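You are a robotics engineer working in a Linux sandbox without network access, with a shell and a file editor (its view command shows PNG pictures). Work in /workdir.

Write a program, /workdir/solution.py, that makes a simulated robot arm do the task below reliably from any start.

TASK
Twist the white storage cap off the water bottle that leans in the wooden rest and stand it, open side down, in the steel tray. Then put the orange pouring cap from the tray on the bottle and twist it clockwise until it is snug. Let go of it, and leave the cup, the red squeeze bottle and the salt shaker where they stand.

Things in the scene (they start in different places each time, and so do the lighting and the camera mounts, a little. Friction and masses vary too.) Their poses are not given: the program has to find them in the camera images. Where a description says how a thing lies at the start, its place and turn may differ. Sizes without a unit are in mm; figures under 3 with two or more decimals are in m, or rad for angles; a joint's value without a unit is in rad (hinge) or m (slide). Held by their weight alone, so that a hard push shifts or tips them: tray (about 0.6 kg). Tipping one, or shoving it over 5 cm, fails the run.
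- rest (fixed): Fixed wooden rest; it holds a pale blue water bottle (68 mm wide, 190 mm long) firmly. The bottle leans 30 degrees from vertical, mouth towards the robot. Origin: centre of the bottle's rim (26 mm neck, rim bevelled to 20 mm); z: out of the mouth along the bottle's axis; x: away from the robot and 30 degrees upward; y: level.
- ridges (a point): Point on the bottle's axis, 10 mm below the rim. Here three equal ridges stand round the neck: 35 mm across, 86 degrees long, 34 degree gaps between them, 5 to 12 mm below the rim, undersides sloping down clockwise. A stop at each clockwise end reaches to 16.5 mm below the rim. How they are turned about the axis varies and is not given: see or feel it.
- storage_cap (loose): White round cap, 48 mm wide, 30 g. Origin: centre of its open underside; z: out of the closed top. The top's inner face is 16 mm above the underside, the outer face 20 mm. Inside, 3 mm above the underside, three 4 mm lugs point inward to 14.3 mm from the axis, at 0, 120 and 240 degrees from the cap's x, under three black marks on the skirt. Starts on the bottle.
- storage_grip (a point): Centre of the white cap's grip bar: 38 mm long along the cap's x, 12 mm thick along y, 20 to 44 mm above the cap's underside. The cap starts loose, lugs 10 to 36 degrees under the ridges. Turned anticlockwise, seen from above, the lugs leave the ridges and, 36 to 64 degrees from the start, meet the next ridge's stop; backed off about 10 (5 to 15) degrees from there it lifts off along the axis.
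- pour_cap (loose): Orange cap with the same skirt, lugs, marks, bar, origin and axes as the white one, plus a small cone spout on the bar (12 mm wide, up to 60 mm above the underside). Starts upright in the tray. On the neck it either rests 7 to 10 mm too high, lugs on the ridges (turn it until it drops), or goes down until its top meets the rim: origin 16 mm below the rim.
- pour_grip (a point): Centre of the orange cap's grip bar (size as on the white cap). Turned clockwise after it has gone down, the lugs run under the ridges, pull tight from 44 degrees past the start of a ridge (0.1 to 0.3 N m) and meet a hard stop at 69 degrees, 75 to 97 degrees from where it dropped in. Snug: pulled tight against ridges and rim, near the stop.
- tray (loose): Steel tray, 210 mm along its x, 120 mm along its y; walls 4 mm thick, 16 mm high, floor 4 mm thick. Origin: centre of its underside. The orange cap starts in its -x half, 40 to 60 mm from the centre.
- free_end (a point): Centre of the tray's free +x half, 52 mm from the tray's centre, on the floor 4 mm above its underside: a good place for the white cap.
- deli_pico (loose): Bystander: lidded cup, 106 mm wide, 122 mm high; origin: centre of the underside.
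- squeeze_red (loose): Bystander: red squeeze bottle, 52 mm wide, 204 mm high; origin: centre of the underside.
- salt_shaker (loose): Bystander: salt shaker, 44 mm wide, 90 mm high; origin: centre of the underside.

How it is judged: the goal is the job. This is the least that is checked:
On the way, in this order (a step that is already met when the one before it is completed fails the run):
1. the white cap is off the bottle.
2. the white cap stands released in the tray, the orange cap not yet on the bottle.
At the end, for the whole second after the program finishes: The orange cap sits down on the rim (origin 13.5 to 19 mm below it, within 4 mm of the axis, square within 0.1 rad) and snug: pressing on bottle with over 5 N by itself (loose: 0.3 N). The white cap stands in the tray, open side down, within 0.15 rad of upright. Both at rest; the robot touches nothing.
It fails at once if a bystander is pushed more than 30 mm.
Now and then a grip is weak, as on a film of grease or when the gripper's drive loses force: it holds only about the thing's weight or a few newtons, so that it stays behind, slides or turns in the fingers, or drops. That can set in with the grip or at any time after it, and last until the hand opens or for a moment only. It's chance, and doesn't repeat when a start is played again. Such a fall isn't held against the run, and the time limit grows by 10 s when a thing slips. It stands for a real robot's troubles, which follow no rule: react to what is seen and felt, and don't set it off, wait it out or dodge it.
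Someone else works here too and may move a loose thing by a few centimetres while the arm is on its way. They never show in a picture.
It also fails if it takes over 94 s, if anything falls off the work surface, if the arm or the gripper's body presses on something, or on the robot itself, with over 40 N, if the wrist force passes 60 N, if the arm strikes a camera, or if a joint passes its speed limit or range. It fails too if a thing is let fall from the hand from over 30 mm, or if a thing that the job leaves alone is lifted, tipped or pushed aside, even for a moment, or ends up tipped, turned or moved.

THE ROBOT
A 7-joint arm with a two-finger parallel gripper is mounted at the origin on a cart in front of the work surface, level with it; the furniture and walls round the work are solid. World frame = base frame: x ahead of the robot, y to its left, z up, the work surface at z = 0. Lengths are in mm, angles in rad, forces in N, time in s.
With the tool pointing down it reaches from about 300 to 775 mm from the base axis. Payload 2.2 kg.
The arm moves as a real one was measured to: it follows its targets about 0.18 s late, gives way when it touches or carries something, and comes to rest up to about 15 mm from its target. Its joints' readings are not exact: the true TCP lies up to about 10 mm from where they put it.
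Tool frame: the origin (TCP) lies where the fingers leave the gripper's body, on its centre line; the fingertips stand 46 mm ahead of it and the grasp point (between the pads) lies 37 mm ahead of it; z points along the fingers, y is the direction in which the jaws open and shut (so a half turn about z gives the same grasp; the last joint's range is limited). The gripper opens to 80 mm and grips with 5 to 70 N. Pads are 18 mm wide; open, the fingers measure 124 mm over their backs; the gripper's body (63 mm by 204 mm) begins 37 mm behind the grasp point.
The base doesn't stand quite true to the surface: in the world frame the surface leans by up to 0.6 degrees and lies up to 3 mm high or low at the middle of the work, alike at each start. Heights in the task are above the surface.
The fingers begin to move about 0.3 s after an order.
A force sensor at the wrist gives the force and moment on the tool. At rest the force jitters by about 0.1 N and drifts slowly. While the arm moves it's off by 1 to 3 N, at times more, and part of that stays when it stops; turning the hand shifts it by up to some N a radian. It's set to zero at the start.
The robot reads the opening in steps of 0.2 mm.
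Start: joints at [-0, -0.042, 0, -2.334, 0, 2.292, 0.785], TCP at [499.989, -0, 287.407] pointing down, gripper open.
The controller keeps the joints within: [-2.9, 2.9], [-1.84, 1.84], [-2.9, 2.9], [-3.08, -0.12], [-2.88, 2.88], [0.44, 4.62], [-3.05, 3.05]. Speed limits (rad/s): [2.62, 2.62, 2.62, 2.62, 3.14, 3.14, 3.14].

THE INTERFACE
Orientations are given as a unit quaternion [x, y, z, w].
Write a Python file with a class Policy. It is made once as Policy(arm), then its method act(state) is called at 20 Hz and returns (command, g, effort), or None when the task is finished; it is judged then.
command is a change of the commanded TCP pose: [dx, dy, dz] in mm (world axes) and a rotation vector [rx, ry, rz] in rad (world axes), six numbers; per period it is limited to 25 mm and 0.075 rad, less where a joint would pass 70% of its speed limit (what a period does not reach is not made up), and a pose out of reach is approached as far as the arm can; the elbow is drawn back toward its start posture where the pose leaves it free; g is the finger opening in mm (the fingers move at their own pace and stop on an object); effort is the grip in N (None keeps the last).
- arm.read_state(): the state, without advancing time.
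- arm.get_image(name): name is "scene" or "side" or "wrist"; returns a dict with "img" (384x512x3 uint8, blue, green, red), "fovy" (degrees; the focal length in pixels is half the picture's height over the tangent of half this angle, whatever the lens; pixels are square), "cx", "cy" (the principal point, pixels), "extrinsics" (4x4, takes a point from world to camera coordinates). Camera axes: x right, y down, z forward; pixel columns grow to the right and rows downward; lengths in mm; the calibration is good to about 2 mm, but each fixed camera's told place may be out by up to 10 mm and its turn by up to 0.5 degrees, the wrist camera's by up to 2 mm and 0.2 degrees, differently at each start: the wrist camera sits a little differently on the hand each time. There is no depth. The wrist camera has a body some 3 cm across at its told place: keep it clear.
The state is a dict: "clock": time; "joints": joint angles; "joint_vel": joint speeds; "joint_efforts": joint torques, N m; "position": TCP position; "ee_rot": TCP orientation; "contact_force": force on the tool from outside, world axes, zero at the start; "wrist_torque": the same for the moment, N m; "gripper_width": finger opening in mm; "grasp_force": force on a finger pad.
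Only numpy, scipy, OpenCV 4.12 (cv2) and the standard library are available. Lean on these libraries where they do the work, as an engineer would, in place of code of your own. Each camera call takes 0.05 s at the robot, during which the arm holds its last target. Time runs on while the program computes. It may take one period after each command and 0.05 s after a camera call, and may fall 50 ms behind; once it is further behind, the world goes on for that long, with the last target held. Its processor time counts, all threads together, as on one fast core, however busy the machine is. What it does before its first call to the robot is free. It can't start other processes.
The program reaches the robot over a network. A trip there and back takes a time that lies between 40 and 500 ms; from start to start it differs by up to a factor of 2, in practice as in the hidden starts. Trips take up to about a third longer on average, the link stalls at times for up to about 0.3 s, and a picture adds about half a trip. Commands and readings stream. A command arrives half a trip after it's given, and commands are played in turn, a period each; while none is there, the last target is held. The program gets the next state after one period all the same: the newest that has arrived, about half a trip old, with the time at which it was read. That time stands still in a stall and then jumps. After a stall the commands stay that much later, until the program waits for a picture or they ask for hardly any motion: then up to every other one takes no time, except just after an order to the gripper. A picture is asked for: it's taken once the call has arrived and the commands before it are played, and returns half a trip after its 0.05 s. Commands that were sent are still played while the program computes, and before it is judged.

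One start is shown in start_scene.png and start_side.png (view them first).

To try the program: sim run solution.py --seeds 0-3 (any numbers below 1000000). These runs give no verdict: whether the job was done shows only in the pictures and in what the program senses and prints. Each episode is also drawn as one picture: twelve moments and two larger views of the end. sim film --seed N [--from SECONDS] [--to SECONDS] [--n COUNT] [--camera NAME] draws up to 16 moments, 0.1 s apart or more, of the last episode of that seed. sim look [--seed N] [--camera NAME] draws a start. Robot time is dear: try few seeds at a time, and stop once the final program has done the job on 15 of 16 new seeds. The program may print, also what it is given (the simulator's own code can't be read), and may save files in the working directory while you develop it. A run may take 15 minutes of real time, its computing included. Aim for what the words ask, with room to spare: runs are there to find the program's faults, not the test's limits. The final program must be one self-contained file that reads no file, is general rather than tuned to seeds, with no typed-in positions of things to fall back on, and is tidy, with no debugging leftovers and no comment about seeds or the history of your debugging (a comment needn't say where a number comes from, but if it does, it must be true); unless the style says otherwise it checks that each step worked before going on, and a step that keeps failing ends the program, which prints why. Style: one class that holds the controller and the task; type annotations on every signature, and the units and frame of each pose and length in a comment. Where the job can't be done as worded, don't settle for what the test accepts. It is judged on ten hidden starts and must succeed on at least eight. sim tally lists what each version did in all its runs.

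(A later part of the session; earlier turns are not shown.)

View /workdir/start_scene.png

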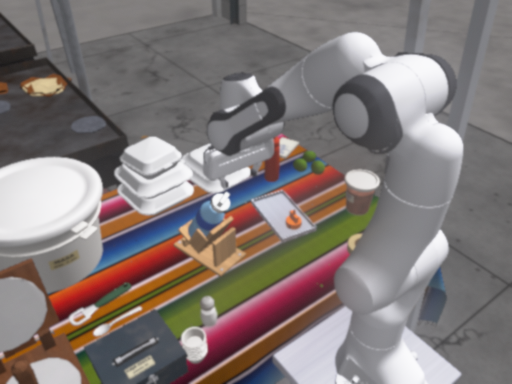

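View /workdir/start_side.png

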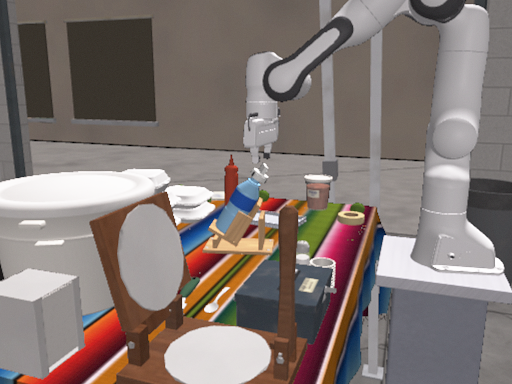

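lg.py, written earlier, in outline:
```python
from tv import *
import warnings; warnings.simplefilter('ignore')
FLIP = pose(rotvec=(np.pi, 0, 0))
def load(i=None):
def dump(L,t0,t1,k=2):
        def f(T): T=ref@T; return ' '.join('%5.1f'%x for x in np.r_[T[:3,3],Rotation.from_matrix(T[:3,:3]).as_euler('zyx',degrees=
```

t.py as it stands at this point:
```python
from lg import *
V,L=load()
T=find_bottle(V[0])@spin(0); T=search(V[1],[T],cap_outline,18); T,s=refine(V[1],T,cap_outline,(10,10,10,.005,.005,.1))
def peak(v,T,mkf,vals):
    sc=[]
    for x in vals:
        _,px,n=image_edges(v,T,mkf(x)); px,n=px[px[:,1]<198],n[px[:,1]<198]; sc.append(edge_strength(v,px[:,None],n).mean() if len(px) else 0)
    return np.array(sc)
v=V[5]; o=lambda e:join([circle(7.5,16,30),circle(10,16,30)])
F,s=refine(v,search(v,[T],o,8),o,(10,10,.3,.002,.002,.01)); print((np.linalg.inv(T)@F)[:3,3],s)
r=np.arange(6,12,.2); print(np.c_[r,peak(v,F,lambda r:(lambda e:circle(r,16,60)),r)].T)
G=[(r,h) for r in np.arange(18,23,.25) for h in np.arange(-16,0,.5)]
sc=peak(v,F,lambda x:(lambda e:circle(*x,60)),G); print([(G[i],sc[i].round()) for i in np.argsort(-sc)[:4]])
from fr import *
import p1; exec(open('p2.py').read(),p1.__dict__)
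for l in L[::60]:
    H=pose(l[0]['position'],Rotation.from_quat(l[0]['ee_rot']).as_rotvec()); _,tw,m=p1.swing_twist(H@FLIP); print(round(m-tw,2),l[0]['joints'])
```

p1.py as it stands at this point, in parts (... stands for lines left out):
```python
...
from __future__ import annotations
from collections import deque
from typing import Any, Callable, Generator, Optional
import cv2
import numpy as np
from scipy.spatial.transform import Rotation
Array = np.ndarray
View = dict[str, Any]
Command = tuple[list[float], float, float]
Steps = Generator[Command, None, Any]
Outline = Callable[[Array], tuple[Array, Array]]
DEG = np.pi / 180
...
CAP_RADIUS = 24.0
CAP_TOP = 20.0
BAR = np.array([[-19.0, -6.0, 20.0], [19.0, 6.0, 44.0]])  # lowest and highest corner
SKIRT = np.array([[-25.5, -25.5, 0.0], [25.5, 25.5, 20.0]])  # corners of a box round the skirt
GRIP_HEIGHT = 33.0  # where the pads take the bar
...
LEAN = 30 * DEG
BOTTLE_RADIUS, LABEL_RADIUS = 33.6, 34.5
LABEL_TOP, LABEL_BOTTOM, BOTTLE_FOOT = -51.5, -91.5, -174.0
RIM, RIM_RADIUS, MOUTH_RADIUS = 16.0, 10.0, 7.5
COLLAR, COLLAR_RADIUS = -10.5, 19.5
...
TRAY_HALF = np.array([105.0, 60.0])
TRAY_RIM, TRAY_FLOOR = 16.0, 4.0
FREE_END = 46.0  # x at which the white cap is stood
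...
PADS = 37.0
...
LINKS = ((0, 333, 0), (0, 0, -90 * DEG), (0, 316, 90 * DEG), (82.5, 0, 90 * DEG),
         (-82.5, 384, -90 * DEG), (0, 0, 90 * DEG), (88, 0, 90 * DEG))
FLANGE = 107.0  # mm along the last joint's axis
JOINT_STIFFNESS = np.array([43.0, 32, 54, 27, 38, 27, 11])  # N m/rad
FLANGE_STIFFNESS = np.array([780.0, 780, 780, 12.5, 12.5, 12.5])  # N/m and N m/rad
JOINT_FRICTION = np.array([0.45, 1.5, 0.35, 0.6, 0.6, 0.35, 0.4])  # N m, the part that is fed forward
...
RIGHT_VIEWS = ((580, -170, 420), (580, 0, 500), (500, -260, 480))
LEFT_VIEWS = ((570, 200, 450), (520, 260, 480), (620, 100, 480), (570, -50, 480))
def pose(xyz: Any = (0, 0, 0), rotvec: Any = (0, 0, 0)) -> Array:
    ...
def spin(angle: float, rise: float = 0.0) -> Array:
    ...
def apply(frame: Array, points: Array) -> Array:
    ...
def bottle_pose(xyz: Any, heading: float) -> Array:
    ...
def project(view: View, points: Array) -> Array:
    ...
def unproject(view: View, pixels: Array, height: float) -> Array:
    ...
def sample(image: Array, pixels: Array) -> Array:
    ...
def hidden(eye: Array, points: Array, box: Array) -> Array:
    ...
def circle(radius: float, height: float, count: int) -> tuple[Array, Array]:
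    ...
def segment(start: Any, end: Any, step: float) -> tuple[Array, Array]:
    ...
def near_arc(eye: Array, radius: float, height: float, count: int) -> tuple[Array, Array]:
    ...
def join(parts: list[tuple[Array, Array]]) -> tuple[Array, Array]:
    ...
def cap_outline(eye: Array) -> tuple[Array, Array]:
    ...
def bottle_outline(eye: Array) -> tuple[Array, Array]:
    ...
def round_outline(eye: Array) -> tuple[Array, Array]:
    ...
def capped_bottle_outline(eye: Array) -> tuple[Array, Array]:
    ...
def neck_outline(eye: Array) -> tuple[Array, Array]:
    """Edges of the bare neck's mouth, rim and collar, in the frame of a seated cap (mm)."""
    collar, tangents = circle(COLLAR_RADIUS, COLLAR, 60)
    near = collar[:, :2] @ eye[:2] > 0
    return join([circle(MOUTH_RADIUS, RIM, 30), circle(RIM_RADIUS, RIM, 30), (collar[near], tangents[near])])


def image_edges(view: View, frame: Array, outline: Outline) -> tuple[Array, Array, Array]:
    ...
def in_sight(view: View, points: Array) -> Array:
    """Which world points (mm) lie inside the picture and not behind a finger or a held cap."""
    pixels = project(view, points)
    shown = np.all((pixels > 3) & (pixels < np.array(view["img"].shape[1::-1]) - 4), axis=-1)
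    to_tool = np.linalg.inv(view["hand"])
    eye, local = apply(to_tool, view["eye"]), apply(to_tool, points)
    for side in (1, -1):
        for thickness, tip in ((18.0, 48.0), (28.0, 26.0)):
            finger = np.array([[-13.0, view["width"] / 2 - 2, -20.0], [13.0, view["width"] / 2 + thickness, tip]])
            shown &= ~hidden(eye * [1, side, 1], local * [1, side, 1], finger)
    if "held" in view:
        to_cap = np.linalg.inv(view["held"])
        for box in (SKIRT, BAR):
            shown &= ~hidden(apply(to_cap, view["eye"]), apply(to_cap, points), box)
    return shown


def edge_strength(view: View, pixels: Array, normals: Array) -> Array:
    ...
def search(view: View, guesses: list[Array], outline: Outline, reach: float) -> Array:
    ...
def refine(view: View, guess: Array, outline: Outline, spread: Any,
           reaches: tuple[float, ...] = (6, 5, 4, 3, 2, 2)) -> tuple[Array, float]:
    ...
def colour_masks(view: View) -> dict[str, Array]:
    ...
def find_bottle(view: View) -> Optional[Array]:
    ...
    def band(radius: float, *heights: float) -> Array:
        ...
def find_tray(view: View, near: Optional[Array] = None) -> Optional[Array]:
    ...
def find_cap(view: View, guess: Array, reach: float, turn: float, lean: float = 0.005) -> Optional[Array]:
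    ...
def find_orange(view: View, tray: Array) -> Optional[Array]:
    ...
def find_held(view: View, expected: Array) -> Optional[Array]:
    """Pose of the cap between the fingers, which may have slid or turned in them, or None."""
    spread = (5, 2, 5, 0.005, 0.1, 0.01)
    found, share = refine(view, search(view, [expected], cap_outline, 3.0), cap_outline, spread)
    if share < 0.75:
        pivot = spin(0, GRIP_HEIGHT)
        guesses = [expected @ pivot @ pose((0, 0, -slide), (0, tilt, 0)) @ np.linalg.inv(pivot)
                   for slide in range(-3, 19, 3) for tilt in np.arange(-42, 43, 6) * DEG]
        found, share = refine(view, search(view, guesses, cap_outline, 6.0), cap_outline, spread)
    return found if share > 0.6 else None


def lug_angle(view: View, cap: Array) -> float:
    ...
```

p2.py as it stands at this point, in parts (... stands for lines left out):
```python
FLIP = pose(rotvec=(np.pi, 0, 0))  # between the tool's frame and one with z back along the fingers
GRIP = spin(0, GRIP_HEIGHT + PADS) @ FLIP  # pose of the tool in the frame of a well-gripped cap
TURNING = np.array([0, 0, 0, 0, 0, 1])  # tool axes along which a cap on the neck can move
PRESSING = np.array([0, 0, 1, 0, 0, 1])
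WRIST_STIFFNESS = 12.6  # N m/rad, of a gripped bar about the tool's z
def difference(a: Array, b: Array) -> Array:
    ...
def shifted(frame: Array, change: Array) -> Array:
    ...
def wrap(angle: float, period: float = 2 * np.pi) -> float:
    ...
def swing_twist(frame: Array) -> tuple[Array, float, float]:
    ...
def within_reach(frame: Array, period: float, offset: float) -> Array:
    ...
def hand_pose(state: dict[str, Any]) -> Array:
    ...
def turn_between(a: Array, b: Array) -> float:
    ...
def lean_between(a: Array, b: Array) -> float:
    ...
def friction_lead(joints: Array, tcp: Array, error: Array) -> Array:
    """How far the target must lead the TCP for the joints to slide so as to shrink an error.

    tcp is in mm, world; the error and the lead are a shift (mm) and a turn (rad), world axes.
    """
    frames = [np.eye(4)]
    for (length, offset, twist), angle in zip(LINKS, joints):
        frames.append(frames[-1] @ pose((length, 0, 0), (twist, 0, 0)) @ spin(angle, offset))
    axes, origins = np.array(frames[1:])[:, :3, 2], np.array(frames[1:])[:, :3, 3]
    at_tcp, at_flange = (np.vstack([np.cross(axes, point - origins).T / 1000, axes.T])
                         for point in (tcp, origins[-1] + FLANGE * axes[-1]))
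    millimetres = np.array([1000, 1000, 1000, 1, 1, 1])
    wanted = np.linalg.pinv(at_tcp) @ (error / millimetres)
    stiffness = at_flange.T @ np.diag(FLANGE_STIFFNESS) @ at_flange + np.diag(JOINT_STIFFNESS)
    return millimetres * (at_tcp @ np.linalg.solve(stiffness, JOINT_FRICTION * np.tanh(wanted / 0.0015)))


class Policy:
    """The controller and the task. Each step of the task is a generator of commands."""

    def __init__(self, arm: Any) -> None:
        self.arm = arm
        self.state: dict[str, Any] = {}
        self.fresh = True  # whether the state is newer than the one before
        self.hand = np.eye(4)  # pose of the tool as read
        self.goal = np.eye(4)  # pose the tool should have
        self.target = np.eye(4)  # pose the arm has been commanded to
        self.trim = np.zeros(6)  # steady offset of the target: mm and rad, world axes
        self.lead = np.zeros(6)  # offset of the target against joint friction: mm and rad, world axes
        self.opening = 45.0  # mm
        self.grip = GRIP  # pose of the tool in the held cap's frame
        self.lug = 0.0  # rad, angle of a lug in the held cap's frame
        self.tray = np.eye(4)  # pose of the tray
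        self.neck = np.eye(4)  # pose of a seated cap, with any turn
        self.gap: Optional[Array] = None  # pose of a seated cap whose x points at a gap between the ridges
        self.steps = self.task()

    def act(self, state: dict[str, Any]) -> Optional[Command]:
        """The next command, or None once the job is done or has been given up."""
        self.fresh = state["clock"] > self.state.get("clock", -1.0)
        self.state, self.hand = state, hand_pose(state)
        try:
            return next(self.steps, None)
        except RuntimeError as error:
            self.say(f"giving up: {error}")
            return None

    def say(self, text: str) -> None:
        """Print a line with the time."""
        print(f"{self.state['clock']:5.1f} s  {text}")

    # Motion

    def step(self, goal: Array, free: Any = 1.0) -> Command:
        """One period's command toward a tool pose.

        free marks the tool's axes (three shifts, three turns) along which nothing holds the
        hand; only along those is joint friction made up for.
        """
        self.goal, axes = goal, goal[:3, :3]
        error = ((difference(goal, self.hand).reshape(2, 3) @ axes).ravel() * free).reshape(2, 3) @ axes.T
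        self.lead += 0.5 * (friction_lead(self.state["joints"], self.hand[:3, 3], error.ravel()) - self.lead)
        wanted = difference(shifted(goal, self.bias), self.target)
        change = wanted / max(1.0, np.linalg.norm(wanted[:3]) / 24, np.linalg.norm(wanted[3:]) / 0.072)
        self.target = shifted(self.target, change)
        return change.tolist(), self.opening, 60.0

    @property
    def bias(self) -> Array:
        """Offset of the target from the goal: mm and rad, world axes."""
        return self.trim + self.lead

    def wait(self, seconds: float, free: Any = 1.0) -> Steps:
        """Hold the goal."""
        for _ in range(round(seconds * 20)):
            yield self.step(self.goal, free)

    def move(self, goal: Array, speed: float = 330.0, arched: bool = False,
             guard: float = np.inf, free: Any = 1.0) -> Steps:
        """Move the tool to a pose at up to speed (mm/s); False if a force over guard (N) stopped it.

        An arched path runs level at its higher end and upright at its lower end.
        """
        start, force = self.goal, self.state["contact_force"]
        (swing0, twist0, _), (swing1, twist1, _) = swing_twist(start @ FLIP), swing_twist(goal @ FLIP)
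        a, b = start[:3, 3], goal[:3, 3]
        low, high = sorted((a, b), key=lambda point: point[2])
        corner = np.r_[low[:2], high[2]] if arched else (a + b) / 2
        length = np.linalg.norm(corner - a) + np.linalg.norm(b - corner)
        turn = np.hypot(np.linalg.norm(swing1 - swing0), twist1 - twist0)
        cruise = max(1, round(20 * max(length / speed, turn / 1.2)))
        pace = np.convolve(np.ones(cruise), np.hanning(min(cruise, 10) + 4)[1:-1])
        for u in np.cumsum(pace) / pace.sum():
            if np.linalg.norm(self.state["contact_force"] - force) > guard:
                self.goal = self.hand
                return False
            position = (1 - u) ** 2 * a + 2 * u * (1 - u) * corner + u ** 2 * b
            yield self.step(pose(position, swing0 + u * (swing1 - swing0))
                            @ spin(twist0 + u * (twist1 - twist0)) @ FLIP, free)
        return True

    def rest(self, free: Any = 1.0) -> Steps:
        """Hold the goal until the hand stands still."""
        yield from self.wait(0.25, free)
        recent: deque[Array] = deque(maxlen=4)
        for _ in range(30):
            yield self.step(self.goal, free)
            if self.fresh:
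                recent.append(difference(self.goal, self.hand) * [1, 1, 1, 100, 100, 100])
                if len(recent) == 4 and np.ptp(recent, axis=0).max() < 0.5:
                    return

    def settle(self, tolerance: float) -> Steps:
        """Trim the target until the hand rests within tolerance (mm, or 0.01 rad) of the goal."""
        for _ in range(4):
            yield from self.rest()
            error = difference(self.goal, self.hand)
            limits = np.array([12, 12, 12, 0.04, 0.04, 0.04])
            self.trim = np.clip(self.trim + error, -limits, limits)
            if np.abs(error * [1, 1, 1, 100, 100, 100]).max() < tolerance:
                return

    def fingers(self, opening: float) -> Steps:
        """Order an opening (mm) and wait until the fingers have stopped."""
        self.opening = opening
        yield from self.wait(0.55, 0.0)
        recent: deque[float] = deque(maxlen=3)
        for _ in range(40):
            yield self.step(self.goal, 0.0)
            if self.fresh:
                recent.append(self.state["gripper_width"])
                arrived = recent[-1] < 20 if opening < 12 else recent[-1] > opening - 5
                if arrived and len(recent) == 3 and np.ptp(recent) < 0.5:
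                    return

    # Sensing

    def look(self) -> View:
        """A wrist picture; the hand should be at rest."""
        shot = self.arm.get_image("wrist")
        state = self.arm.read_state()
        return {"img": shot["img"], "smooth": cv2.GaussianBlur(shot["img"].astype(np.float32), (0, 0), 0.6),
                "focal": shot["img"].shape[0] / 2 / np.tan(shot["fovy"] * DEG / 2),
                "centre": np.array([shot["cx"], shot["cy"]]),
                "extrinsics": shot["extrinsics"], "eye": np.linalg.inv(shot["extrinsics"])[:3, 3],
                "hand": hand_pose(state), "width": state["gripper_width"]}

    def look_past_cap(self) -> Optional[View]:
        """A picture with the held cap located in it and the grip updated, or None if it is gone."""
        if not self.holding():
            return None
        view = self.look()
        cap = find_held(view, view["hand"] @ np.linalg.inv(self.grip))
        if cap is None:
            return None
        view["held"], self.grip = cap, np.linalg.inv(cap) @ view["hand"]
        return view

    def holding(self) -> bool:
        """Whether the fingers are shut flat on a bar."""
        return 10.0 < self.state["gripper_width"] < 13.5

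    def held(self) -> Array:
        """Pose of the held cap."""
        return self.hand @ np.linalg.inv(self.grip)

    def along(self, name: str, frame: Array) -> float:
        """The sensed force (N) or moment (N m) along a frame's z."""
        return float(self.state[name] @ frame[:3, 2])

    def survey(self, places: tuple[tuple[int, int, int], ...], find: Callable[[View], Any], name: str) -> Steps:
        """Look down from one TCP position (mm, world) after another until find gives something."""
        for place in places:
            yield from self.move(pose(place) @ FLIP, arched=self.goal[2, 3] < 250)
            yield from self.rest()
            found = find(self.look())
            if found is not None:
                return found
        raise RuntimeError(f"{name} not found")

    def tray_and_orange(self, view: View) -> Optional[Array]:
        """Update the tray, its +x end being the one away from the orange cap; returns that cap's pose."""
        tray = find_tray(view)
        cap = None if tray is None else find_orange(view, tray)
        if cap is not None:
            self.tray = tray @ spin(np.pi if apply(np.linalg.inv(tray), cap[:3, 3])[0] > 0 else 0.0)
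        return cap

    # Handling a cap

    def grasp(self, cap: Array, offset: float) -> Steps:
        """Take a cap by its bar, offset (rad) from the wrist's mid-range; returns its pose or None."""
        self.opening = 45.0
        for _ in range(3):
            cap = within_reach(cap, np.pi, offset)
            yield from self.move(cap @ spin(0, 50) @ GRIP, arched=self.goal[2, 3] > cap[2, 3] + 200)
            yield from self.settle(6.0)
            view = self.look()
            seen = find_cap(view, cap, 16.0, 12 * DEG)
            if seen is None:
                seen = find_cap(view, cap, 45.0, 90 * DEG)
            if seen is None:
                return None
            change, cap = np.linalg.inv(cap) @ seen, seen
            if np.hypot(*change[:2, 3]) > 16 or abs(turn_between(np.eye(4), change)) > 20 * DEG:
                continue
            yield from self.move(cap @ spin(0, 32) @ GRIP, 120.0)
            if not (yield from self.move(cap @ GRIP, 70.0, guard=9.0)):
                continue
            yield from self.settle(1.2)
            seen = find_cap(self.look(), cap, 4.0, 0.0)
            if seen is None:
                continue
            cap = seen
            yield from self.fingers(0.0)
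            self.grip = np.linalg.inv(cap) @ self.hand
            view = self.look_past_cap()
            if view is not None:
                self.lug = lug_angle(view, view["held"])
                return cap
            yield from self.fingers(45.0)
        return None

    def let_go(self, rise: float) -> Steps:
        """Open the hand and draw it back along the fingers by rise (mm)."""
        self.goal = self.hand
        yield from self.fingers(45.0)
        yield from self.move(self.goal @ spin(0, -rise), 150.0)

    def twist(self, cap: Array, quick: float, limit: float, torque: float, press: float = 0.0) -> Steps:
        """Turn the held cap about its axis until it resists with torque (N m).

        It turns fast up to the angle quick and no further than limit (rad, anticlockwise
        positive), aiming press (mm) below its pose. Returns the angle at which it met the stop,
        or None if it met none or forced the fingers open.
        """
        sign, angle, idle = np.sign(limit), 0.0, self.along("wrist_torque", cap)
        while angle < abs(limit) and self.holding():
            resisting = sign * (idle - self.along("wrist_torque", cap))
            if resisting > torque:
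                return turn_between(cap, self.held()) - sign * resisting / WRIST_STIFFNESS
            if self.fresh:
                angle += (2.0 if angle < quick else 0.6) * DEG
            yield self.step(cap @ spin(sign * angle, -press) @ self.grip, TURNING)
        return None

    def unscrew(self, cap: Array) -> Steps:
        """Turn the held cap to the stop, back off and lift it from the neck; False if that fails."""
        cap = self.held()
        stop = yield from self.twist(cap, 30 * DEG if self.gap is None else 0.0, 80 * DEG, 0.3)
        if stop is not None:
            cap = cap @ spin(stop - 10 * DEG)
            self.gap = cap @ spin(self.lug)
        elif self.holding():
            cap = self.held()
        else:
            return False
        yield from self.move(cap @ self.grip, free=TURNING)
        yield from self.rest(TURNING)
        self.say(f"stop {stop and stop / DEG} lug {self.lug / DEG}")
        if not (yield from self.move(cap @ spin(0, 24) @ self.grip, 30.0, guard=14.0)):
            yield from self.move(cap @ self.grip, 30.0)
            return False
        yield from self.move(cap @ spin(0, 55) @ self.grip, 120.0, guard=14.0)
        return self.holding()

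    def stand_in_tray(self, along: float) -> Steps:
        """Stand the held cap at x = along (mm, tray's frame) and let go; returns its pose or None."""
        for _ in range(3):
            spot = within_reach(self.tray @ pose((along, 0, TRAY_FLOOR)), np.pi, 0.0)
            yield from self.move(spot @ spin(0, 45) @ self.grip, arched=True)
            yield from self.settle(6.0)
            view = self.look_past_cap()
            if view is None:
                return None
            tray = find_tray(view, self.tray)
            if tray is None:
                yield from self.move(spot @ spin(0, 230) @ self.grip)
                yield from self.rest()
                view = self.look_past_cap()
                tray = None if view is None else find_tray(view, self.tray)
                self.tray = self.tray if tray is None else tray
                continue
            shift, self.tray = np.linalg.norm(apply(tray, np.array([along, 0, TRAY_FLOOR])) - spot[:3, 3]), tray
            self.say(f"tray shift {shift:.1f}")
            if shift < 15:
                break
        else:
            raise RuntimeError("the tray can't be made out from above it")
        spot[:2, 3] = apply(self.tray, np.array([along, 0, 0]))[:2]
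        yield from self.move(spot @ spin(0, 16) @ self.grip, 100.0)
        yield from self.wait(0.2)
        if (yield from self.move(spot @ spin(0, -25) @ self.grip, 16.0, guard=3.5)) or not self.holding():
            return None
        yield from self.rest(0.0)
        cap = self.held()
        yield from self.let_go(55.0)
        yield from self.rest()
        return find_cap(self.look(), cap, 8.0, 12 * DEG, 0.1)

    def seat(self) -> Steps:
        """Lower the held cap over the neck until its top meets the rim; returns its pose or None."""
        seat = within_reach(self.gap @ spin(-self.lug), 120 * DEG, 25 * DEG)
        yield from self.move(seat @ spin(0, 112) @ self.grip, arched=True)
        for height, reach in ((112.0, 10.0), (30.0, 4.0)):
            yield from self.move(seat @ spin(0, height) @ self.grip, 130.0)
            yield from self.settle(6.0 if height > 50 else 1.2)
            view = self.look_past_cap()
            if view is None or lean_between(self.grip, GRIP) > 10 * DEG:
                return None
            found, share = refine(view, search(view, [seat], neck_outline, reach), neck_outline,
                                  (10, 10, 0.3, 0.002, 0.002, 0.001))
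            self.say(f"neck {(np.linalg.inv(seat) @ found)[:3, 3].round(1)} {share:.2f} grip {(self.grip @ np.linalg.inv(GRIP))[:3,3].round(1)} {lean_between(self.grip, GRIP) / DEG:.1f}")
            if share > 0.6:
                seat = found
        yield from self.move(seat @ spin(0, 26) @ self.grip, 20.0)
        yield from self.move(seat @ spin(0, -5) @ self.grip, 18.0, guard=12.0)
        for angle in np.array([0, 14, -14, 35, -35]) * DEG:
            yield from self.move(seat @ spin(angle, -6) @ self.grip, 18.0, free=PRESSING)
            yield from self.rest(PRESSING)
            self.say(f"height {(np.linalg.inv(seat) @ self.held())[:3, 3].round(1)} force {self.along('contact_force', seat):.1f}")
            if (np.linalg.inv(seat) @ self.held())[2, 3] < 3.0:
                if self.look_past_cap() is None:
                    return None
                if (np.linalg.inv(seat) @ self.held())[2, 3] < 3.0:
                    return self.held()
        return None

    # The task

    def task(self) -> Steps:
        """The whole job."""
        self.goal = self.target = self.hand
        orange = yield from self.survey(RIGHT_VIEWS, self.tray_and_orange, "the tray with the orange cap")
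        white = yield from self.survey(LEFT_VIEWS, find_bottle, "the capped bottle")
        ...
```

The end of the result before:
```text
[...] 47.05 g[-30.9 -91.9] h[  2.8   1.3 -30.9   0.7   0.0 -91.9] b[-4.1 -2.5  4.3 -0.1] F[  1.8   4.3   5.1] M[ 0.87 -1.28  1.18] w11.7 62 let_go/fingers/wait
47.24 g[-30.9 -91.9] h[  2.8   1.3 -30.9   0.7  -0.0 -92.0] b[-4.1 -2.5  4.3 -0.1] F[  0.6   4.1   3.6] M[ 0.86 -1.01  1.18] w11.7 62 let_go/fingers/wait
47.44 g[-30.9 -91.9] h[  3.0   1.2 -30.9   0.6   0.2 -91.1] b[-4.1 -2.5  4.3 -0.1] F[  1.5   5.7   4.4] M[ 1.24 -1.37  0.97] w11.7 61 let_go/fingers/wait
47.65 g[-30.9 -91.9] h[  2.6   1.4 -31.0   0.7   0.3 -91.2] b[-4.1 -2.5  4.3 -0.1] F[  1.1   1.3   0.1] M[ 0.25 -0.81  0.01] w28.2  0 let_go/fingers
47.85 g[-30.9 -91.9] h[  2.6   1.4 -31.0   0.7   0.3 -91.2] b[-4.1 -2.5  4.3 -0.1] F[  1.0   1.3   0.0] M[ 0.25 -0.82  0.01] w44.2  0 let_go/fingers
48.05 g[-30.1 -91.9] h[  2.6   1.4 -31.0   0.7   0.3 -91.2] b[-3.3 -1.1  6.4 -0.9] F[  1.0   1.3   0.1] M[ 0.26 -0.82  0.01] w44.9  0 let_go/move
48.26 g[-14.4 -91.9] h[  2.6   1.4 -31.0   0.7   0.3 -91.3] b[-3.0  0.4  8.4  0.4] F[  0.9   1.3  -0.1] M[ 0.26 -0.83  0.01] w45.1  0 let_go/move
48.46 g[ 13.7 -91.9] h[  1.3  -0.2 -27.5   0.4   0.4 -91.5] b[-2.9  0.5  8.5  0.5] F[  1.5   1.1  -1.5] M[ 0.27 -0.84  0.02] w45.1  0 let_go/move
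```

```bash
cd /workdir; python3 - <<'E'
s=open('p1.py').read()
s=s.replace("circle(COLLAR_RADIUS, COLLAR, 60)","circle(COLLAR_RADIUS, COLLAR, 120)")
open('p1.py','w').write(s)
s=open('p2.py').read()
s=s.replace('''                self.goal = self.hand
                return False
            position''','''                self.goal = self.hand
                return False
            if carrying and not self.holding():
                return False
            if speed <= 30 and length > 10 and self.fresh:
                error = self.goal[:3, 3] - self.hand[:3, 3]
                self.trim[:3] += 0.05 * (error - (error @ (b - a)) * (b - a) / length ** 2)
            position''')
s=s.replace('''        start, force = self.goal, self.state["contact_force"]
''','''        start, force = self.goal, self.state["contact_force"]
        carrying = self.opening == 0 and self.holding()
''')
s=s.replace('''        """Move the tool to a pose at up to speed (mm/s); False if a force over guard (N) stopped it.

        An arched path runs level at its higher end and upright at its lower end.
''','''        """Move the tool to a pose at up to speed (mm/s).

        Returns False if a force over guard (N) or the loss of a held cap cut the move short.
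        An arched path runs level at its higher end and upright at its lower end. A slow move
        trims away its sideways error as it goes.
''')
a=s.index("    def unscrew("); b=s.index("    def stand_in_tray")
s=s[:a]+'''    def unscrew(self) -> Steps:
        """Turn the held cap to the stop, back off and lift it from the neck; False if that fails."""
        cap = self.held()
        stop = yield from self.twist(cap, 30 * DEG if self.gap is None else 0.0, 80 * DEG, 0.3)
        if not self.holding():
            return False
        if stop is not None:
            self.gap = cap @ spin(stop - 10 * DEG + self.lug)
            yield from self.move(cap @ spin(stop - 10 * DEG) @ self.grip, free=TURNING)
            self.say(f"white cap met the stop after {stop / DEG:.0f} degrees")
        yield from self.rest(TURNING)
        cap = self.held()
        if not (yield from self.move(cap @ spin(0, 26) @ self.grip, 30.0, guard=14.0)):
            return False
        if self.gap is None:
            self.gap = cap @ spin(self.lug)
        return (yield from self.move(cap @ spin(0, 55) @ self.grip, 120.0, guard=14.0))

'''+s[b:]
a=s.index("    # The task\n")
s=s[:a]+'''    def tighten(self, start: Array, cap: Array) -> Steps:
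        """Turn the held cap clockwise to the stop, let go and look; start is where it dropped in.

        Returns its pose as seen (None if it isn't seen) and whether it was felt to be snug.
        """
        done = wrap(turn_between(cap, start) - 45 * DEG, np.pi) + 45 * DEG
        stop = yield from self.twist(cap, 66 * DEG - done, done - 115 * DEG, 0.55, 3.0)
        self.say(f"orange stop {stop and (done - stop) / DEG}")
        cap = self.held()
        yield from self.let_go(55.0)
        yield from self.rest()
        view = self.look()
        seen = find_cap(view, cap, 8.0, 12 * DEG, 0.05)
        return find_cap(view, cap, 16.0, 90 * DEG, 0.1) if seen is None else seen, stop is not None

    def on_neck(self, cap: Array) -> bool:
        """Whether a cap's pose puts it on the bottle."""
        return bool(np.linalg.norm(cap[:3, 3] - self.neck[:3, 3]) < 35)

    def find_again(self, name: str) -> Steps:
        """Open the hand and look for a cap that is no longer held well; returns its pose."""
        last = self.held()
        self.say(f"lost hold of the {name} cap {last[:3, 3].round()} w {self.state['gripper_width']} f {self.state['grasp_force']}")
        yield from self.let_go(40.0)
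        if np.linalg.norm(last[:3, 3] - self.neck[:3, 3]) < 90:
            guess = within_reach(self.neck @ spin(turn_between(self.neck, last)), np.pi, 0.0)
            yield from self.move(guess @ spin(0, 70) @ GRIP)
            yield from self.rest()
            cap = find_cap(self.look(), guess @ spin(0, 5), 16.0, 90 * DEG, 0.1)
            if cap is not None:
                return cap
        if name == "orange":
            return (yield from self.survey(RIGHT_VIEWS, self.tray_and_orange, "the orange cap"))
        return (yield from self.survey(RIGHT_VIEWS + LEFT_VIEWS, lambda v: None, "the white cap"))

    # The task

    def stow_white(self, cap: Array) -> Steps:
        """Take the white cap off the bottle and stand it in the tray."""
        for _ in range(5):
            on_neck = self.on_neck(cap)
            cap = yield from self.grasp(cap, -40 * DEG if on_neck else 0.0)
            if cap is not None and on_neck and not (yield from self.unscrew()):
                cap = None
            if cap is not None:
                cap = yield from self.stand_in_tray(FREE_END)
            if cap is None:
                cap = yield from self.find_again("white")
            inside = np.all(np.abs(apply(np.linalg.inv(self.tray), cap[:3, 3])[:2]) < TRAY_HALF - CAP_RADIUS)
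            if inside and lean_between(cap, self.tray) < 0.1:
                self.say(f"white cap stands in the tray {apply(np.linalg.inv(self.tray), cap[:3, 3]).round()} {lean_between(cap, self.tray):.3f}")
                return
        raise RuntimeError("the white cap could not be stood in the tray")

    def fit_orange(self, cap: Array) -> Steps:
        """Put the orange cap on the bottle and make it snug."""
        start = None  # pose at which the cap dropped in
        for _ in range(5):
            cap = yield from self.grasp(cap, 20 * DEG)
            if cap is not None and (start is None or not self.on_neck(cap)):
                start = cap = yield from self.seat()
            if cap is not None:
                cap, felt = yield from self.tighten(start, self.held())
            if cap is None:
                cap = yield from self.find_again("orange")
                continue
            turned = wrap(turn_between(cap, start) - 45 * DEG, np.pi) + 45 * DEG
            height = apply(np.linalg.inv(start), cap[:3, 3])[2]
            self.say(f"orange cap turned {turned / DEG:.0f} degrees, {height:.1f} mm above where it dropped in")
            if felt and turned > 70 * DEG and height < 3.5:
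                return
        raise RuntimeError("the orange cap could not be made snug")

    def task(self) -> Steps:
        """The whole job."""
        self.goal = self.target = self.hand
        orange = yield from self.survey(RIGHT_VIEWS, self.tray_and_orange, "the tray with the orange cap")
        self.neck = yield from self.survey(LEFT_VIEWS, find_bottle, "the capped bottle")
        self.say(f"orange {orange[:3, 3].round()} white {self.neck[:3, 3].round()}")
        yield from self.stow_white(self.neck)
        yield from self.fit_orange(orange)
        self.say("done")
'''
s=s.replace("((112.0, 10.0), (30.0, 4.0))","((112.0, 14.0), (34.0, 4.0))")
s=s.replace('''        yield from self.move(seat @ spin(0, 26) @ self.grip, 20.0)
''','''        yield from self.move(seat @ spin(0, 30) @ self.grip, 20.0)
''')
open('p2.py','w').write(s)
E
cat p1.py p2.py devtail.py > dev.py; sim run dev.py --seeds 1-4
```

```text
seed 1: ran (54.62 s, 0.71 s of it while the program computed)
  peaks (forces smoothed over 0.04 s; joint_speed as a share of its limit): {'wrist_N': 9.39, 'joint_speed': 0.58}
  printed:
    log 215685_77
      4.9 s  orange [473. -95.   7.] white [543. 195. 204.]
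     14.5 s  white cap met the stop after 50 degrees
     19.7 s  tray shift 8.1
     25.5 s  white cap stands in the tray [49.  0.  7.] 0.014
     37.6 s  neck [-1.6 -3.6  0.5] 0.80 grip [-1.6 -0.6 -0.8] 0.8
     41.3 s  neck [ 0.2  1.9 -0. ] 1.00 grip [-1.2 -0.7 -0.7] 0.4
     45.8 s  height [0.1 0.3 1.8] force 7.8
     50.3 s  orange stop 86.24634355380121
     52.8 s  orange cap turned 86 degrees, -0.8 mm above where it dropped in
     52.8 s  done
seed 2: ran (58.12 s, 0.71 s of it while the program computed)
  peaks (forces smoothed over 0.04 s; joint_speed as a share of its limit): {'wrist_N': 11.95, 'joint_speed': 0.38}
  printed:
    log 215685_17
      5.1 s  orange [ 526. -136.    6.] white [533. 167. 205.]
     18.3 s  white cap met the stop after 56 degrees
     24.4 s  tray shift 6.0
     31.1 s  white cap stands in the tray [48. -3.  7.] 0.020
     42.1 s  neck [-2.3 -3.1  0.9] 0.92 grip [ 0.   0.7 -0.1] 0.5
     45.0 s  neck [ 1.   1.7 -0.3] 1.00 grip [-0.1  0.5 -0.7] 0.7
     49.6 s  height [ 0.1 -0.8  1.3] force 5.3
     53.9 s  orange stop 86.00647533757288
     56.4 s  orange cap turned 86 degrees, -1.3 mm above where it dropped in
     56.4 s  done
seed 3: ran (50.82 s, 0.89 s of it while the program computed)
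  peaks (forces smoothed over 0.04 s; joint_speed as a share of its limit): {'wrist_N': 11.11, 'joint_speed': 0.63}
  printed:
    log 215685_15
      4.9 s  orange [ 508. -153.    9.] white [540. 146. 206.]
     14.8 s  white cap met the stop after 49 degrees
     20.4 s  tray shift 11.6
     26.3 s  white cap stands in the tray [47. -1.  8.] 0.017
     35.7 s  neck [-0.7 -5.7  0.3] 0.94 grip [1.4 0.8 1. ] 0.3
     38.6 s  neck [ 0.3  1.1 -0. ] 1.00 grip [0.6 0.7 1.4] 0.6
     42.6 s  height [-0.9 -0.3 -2.6] force 2.6
     46.7 s  orange stop 84.10745975762185
     49.2 s  orange cap turned 86 degrees, 0.9 mm above where it dropped in
     49.2 s  done
seed 4: ran (50.83 s, 0.68 s of it while the program computed)
  peaks (forces smoothed over 0.04 s; joint_speed as a share of its limit): {'wrist_N': 10.17, 'joint_speed': 0.34}
  printed:
    log 215685_81
      4.9 s  orange [447. -65.   2.] white [567. 131. 207.]
     16.3 s  white cap met the stop after 51 degrees
     22.3 s  tray shift 9.0
     28.1 s  white cap stands in the tray [48.  0.  6.] 0.009
     36.6 s  neck [-0.9 -4.6  0.4] 0.92 grip [0.5 0.7 0.1] 0.3
     38.8 s  neck [-0.2  1.3  0. ] 1.00 grip [0.6 0.4 1.2] 0.4
     42.6 s  height [ 0.3 -0.5 -1.6] force 2.5
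     46.9 s  orange stop 86.49451930388275
     49.1 s  orange cap turned 87 degrees, 0.9 mm above where it dropped in
     49.1 s  done
seed 1 drawn, picture: /workdir/pics/film_11_1.png
seed 2 drawn, picture: /workdir/pics/film_11_2.png
seed 3 drawn, picture: /workdir/pics/film_11_3.png
seed 4 drawn, picture: /workdir/pics/film_11_4.png
4 run
```

View /workdir/pics/film_11_1.png

```bash
cd /workdir; python3 lg.py 215685_77 | sed 's/[a-z_]*\/rest\/wait//g'
```

View /workdir/pics/a.png

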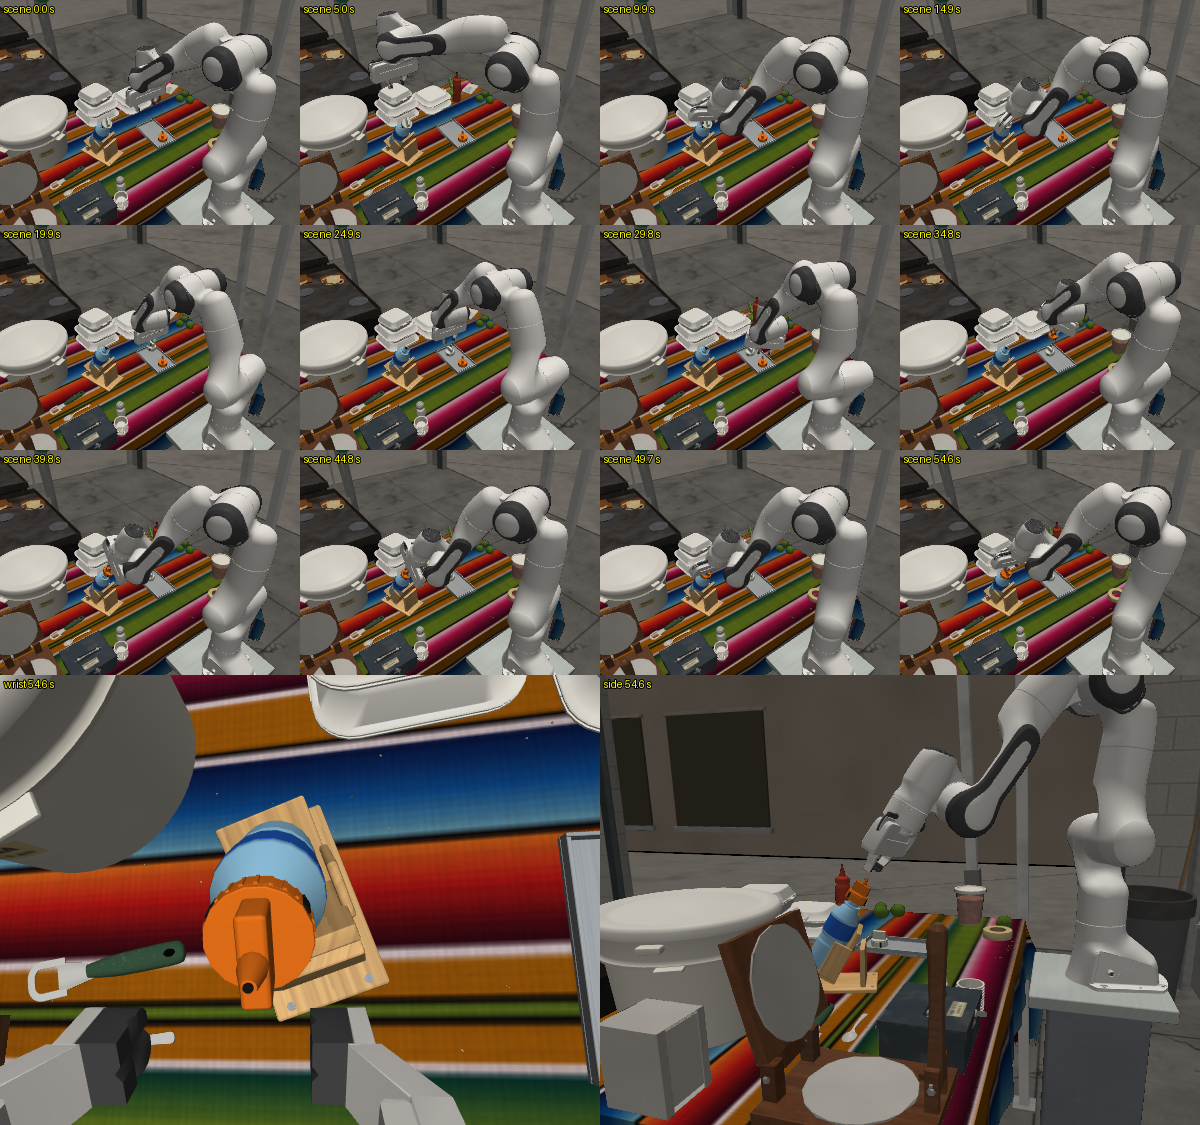

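```text
0.0:survey/move 1.2: 1.4:survey/rest 1.9:survey/move 4.1: 4.4:survey/rest 4.9:stow_white/grasp/move 6.6:stow_white/grasp/ 6.9:stow_white/grasp/settle/rest 7.2:stow_white/grasp/move 8.8:stow_white/grasp/ 9.1:stow_white/grasp/settle/rest 9.6:stow_white/grasp/fingers/wait 10.4:stow_white/grasp/fingers 10.7:stow_white/unscrew/twist 14.0:stow_white/unscrew/move 14.5:stow_white/ 14.7:stow_white/unscrew/rest 15.1:stow_white/unscrew/move 17.1:stow_white/stand_in_tray/move 19.1:stow_white/stand_in_tray/ 19.3:stow_white/stand_in_tray/settle/rest 19.7:stow_white/stand_in_tray/move 20.7:stow_white/stand_in_tray/wait 20.9:stow_white/stand_in_tray/move 22.6:stow_white/ 22.8:stow_white/stand_in_tray/rest 23.0:stow_white/stand_in_tray/let_go/fingers/wait 23.6:stow_white/stand_in_tray/let_go/fingers 24.0:stow_white/stand_in_tray/let_go/move 24.8:stow_white/ 25.0:stow_white/stand_in_tray/rest 25.5:fit_orange/grasp/move 28.4:fit_orange/grasp/ 28.6:fit_orange/grasp/settle/rest 29.0:fit_orange/grasp/move 30.7:fit_orange/grasp/ 30.9:fit_orange/grasp/settle/rest 31.1:fit_orange/grasp/ 31.4:fit_orange/grasp/settle/rest 32.1:fit_orange/grasp/fingers/wait 32.9:fit_orange/grasp/fingers 33.2:fit_orange/seat/move 35.8:fit_orange/seat/ 36.1:fit_orange/seat/settle/rest 37.6:fit_orange/seat/move 38.9:fit_orange/seat/ 39.2:fit_orange/seat/settle/rest 39.5:fit_orange/seat/ 39.8:fit_orange/seat/settle/rest 40.5:fit_orange/seat/ 40.7:fit_orange/seat/settle/rest 40.9:fit_orange/seat/ 41.1:fit_orange/seat/settle/rest 41.3:fit_orange/seat/move 45.4:fit_orange/ 45.7:fit_orange/seat/rest 45.8:fit_orange/tighten/twist 50.3:fit_orange/tighten/let_go/fingers/wait 50.8:fit_orange/tighten/let_go/fingers 51.3:fit_orange/tighten/let_go/move 52.0:fit_orange/ 52.2:fit_orange/tighten/rest 52.8:
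```

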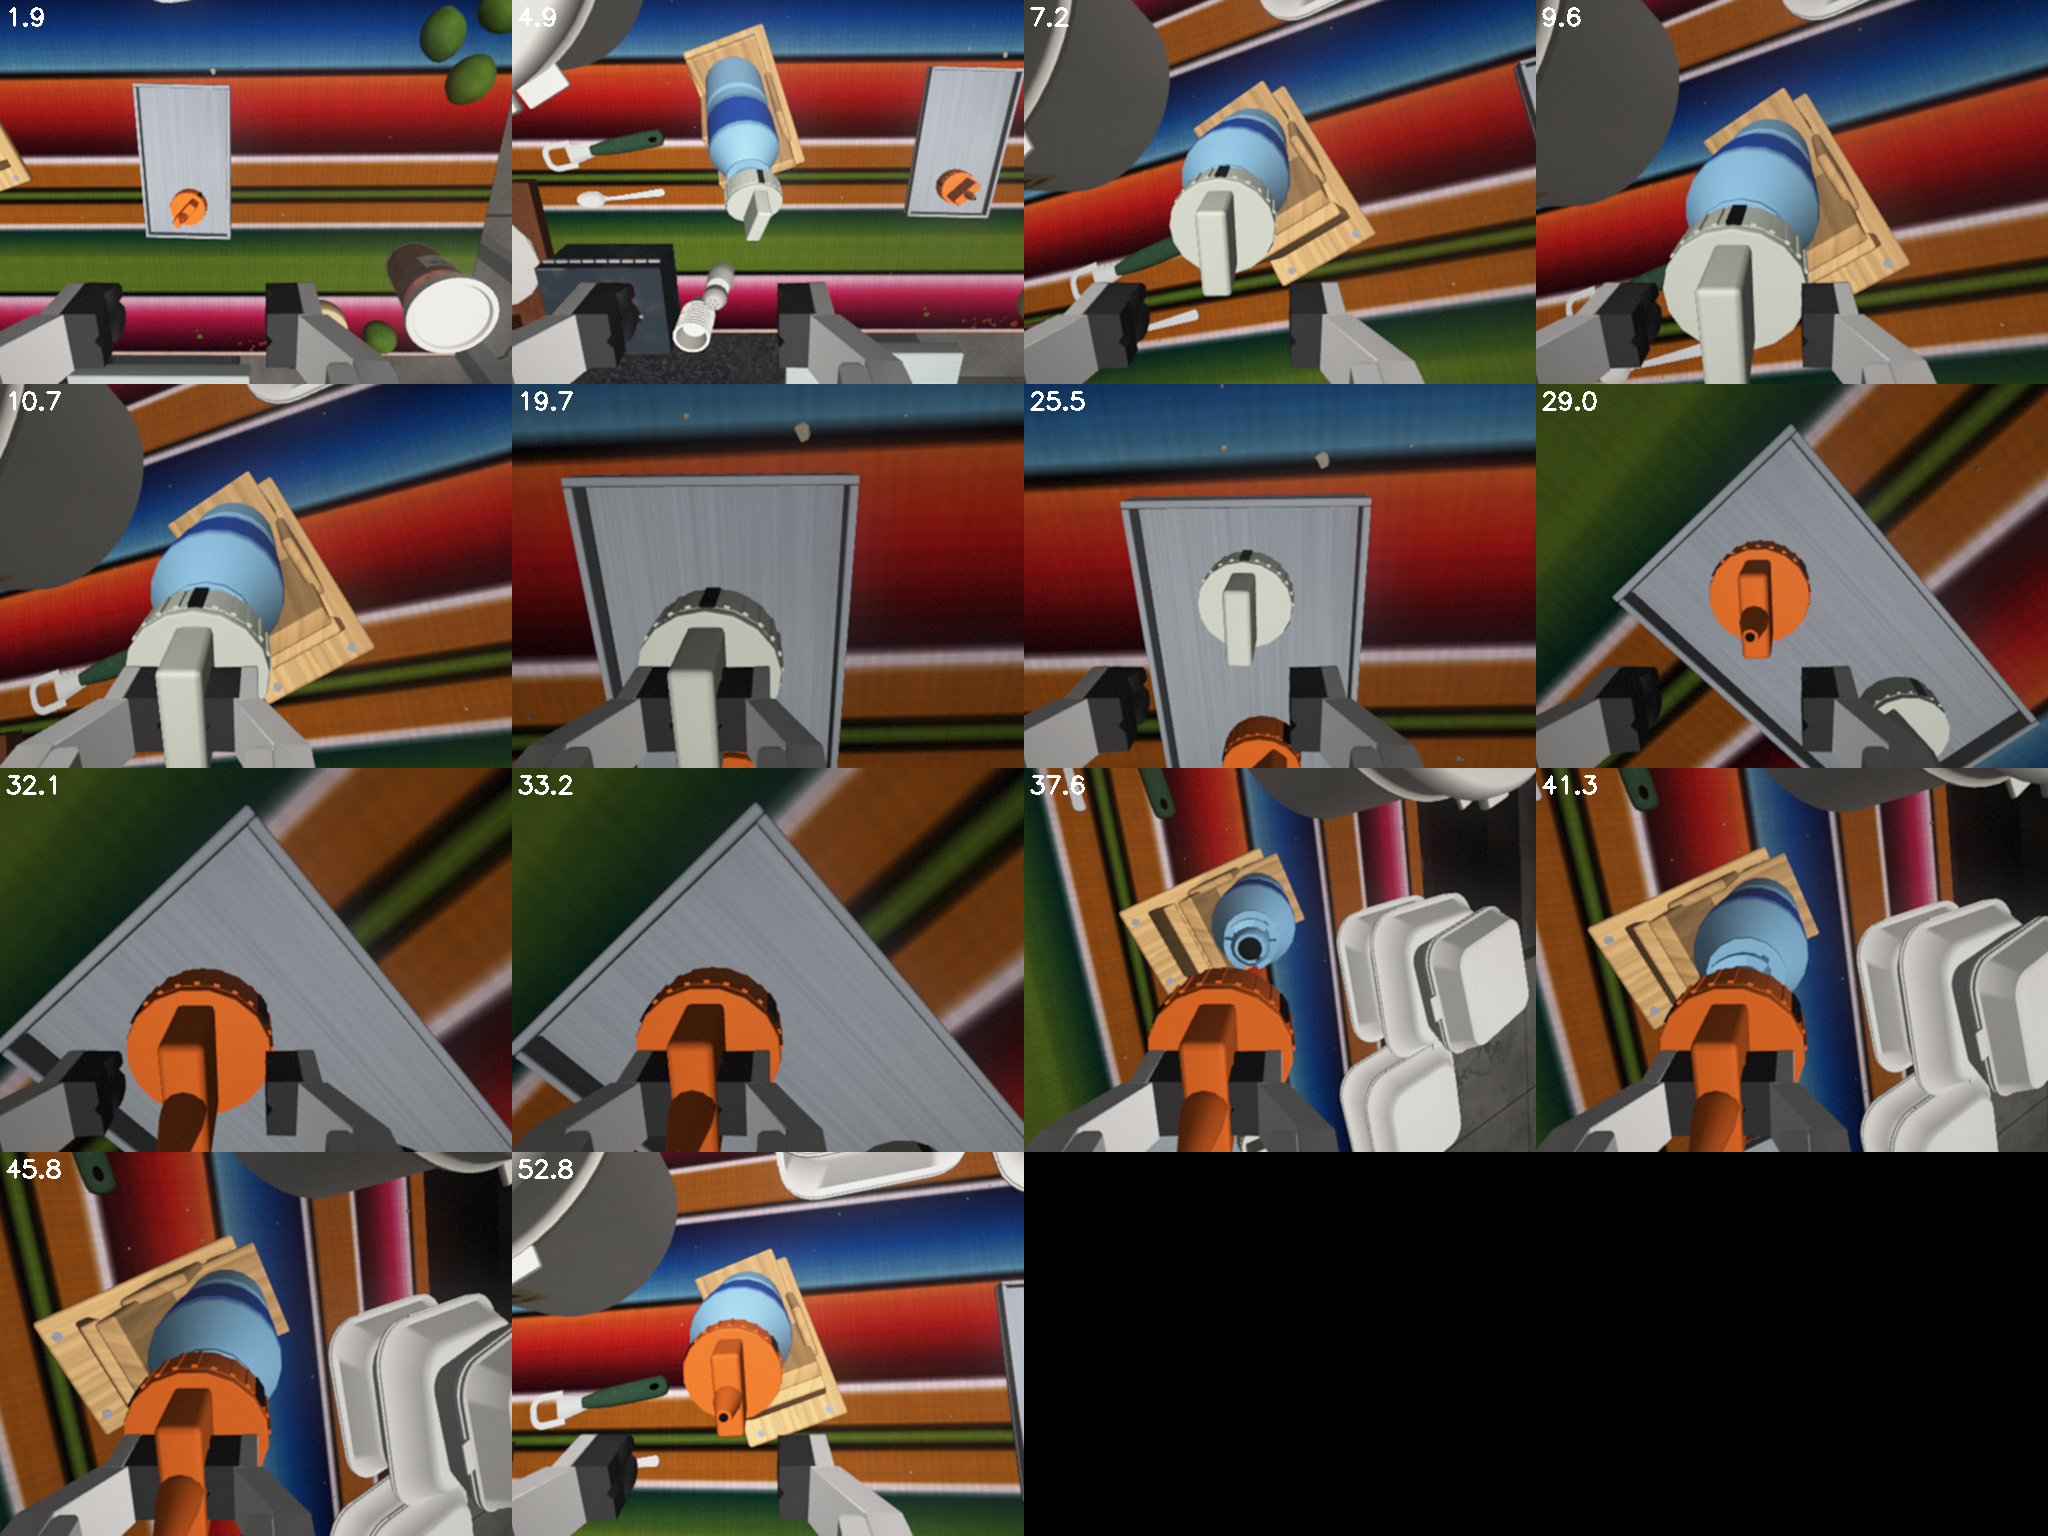

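```bash
cd /workdir; python3 - <<'E'
s=open('p1.py').read()
s=s.replace('view["width"] / 2 - 2, -20.0','view["width"] / 2 + 0.8, -20.0')
s=s.replace('''    spread = (5, 2, 5, 0.005, 0.1, 0.01)
    found, share = refine(view, search(view, [expected], cap_outline, 3.0), cap_outline, spread)
''','''    found, share = refine(view, search(view, [expected], cap_outline, 3.0), cap_outline,
                          (1, 2, 0.3, 0.005, 0.01, 0.01))
''').replace("cap_outline, 6.0), cap_outline, spread)","cap_outline, 6.0), cap_outline,\n                              (5, 2, 5, 0.005, 0.1, 0.01))")
open('p1.py','w').write(s)
E
cat > t.py <<'E'
from lg import *
GRIP=spin(0,70)@FLIP
for i in range(-5,0):
    V,L=load(i)
    for v in V:
        if v['width']<13:
            g=v['hand']@np.linalg.inv(GRIP)
            F=find_held(v,g); D=np.linalg.inv(g)@F; _,s=refine(v,F,cap_outline,(.01,)*6,(2,))
            G,s2=refine(v,F,cap_outline,(5,2,5,.005,.1,.01));E=np.linalg.inv(g)@G
            print('%.1f'%v['t'],D[:3,3],Rotation.from_matrix(D[:3,:3]).as_rotvec()/DEG,round(s,2),lug_angle(v,F)>0,E[:3,3],round(s2,2))
E
python3 t.py
```

```text
10.1 [-0.93 -1.45  0.12] [ 0.11 -0.07  0.02] 0.8 False [-1.42 -1.19 -0.75] 0.85
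20.5 [-0.82 -1.52  0.13] [ 0.17 -0.31 -0.04] 0.76 False [-0.71 -1.18 -1.06] 0.88
32.3 [-0.23 -1.33  0.19] [-0.01 -0.22 -0.2 ] 0.77 False [ 0.16 -1.34  0.31] 0.8
36.5 [-0.19 -1.24  0.03] [ 0.03 -0.44 -0.17] 0.78 False [ 0.23 -1.21  0.06] 0.86
38.6 [ 0.17 -1.38  0.07] [ 0.01 -0.53 -0.22] 0.77 False [ 0.52 -1.35  0.25] 0.84
42.2 [-0.04 -1.27  0.06] [-0.02 -0.41 -0.17] 0.77 False [ 0.47 -1.27  0.17] 0.82
10.9 [ 0.82 -0.92 -0.35] [-0.05 -0.08 -0.11] 0.85 False [ 0.74 -0.86 -0.61] 0.79
20.4 [ 0.94 -0.92 -0.4 ] [ 0.02 -0.25  0.  ] 0.85 False [ 0.69 -0.74 -1.2 ] 0.88
32.2 [-0.24 -0.75  0.2 ] [-0.04 -0.13 -0.17] 0.78 False [-0.07 -0.75  0.31] 0.78
35.7 [-0.83 -0.99  0.7 ] [-0.06  0.68 -0.02] 0.78 False [-0.92 -0.99  0.64] 0.73
38.6 [-0.23 -0.82  0.03] [-0.03 -0.17 -0.11] 0.76 False [ 0.07 -0.86  0.3 ] 0.76
42.6 [-0.27 -0.64  0.04] [-0.03 -0.13 -0.12] 0.76 False [-0.01 -0.74  0.42] 0.73
13.8 [-0.56 -1.04  0.18] [-0.01 -0.17  0.03] 0.79 True [-0.68 -0.68 -0.98] 0.83
24.4 [-0.76 -1.41  0.13] [ 0.12 -0.41 -0.13] 0.8 True [-0.36 -1.22 -0.42] 0.92
38.6 [ 0.25 -0.78  0.02] [ 0.03  0.   -0.1 ] 0.85 True [ 0.26 -0.8   0.2 ] 0.86
42.1 [-0.1  -0.9  -0.03] [ 0.08 -0.03 -0.11] 0.81 True [-0.16 -0.82 -0.31] 0.79
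45.0 [ 0.03 -0.61 -0.  ] [ 0.03  0.04 -0.04] 0.78 True [-0.23 -0.57 -0.09] 0.8
49.6 [ 0.18 -0.78  0.02] [ 0.03 -0.02 -0.06] 0.78 True [-0.03 -0.86  0.27] 0.78
10.7 [-1.33  0.6   0.39] [-0.04 -0.14  0.03] 0.85 False [-1.22  0.74 -0.11] 0.9
19.7 [-1.25  0.05  0.38] [-0.   -0.53  0.01] 0.8 False [-1.05  0.13 -0.24] 0.84
33.2 [ 0.9   0.89 -0.14] [ 0.04 -0.2  -0.15] 0.82 True [1.18 0.83 0.25] 0.83
37.6 [ 0.96  0.77 -0.14] [ 0.04 -0.27 -0.16] 0.78 True [1.34 0.64 0.41] 0.77
41.3 [1.17 0.59 0.52] [ 0.06 -0.18 -0.11] 0.8 True [1.23 0.6  0.72] 0.8
45.8 [ 0.69  0.85 -0.16] [ 0.05 -0.01 -0.15] 0.78 True [0.94 0.74 0.5 ] 0.76
12.5 [ 1.21 -0.7  -0.35] [-0.01 -0.41  0.24] 0.87 True [ 1.96 -0.64 -0.46] 0.87
22.3 [ 1.21 -1.2  -0.37] [ 0.03 -0.49  0.02] 0.89 True [ 1.45 -1.18 -0.46] 0.9
33.3 [-0.06 -0.61  0.04] [-0.03 -0.25 -0.11] 0.76 False [ 0.19 -0.65  0.19] 0.79
36.6 [-0.46 -0.69  0.19] [-0.03  0.4  -0.11] 0.75 False [-0.42 -0.69  0.1 ] 0.75
38.8 [-0.09 -0.61  0.02] [ 0.01 -0.43 -0.15] 0.75 False [-0.26 -0.51 -0.28] 0.76
42.6 [-0.1  -0.52  0.  ] [ 0.02 -0.1  -0.16] 0.78 False [-0.04 -0.45 -0.2 ] 0.78
```

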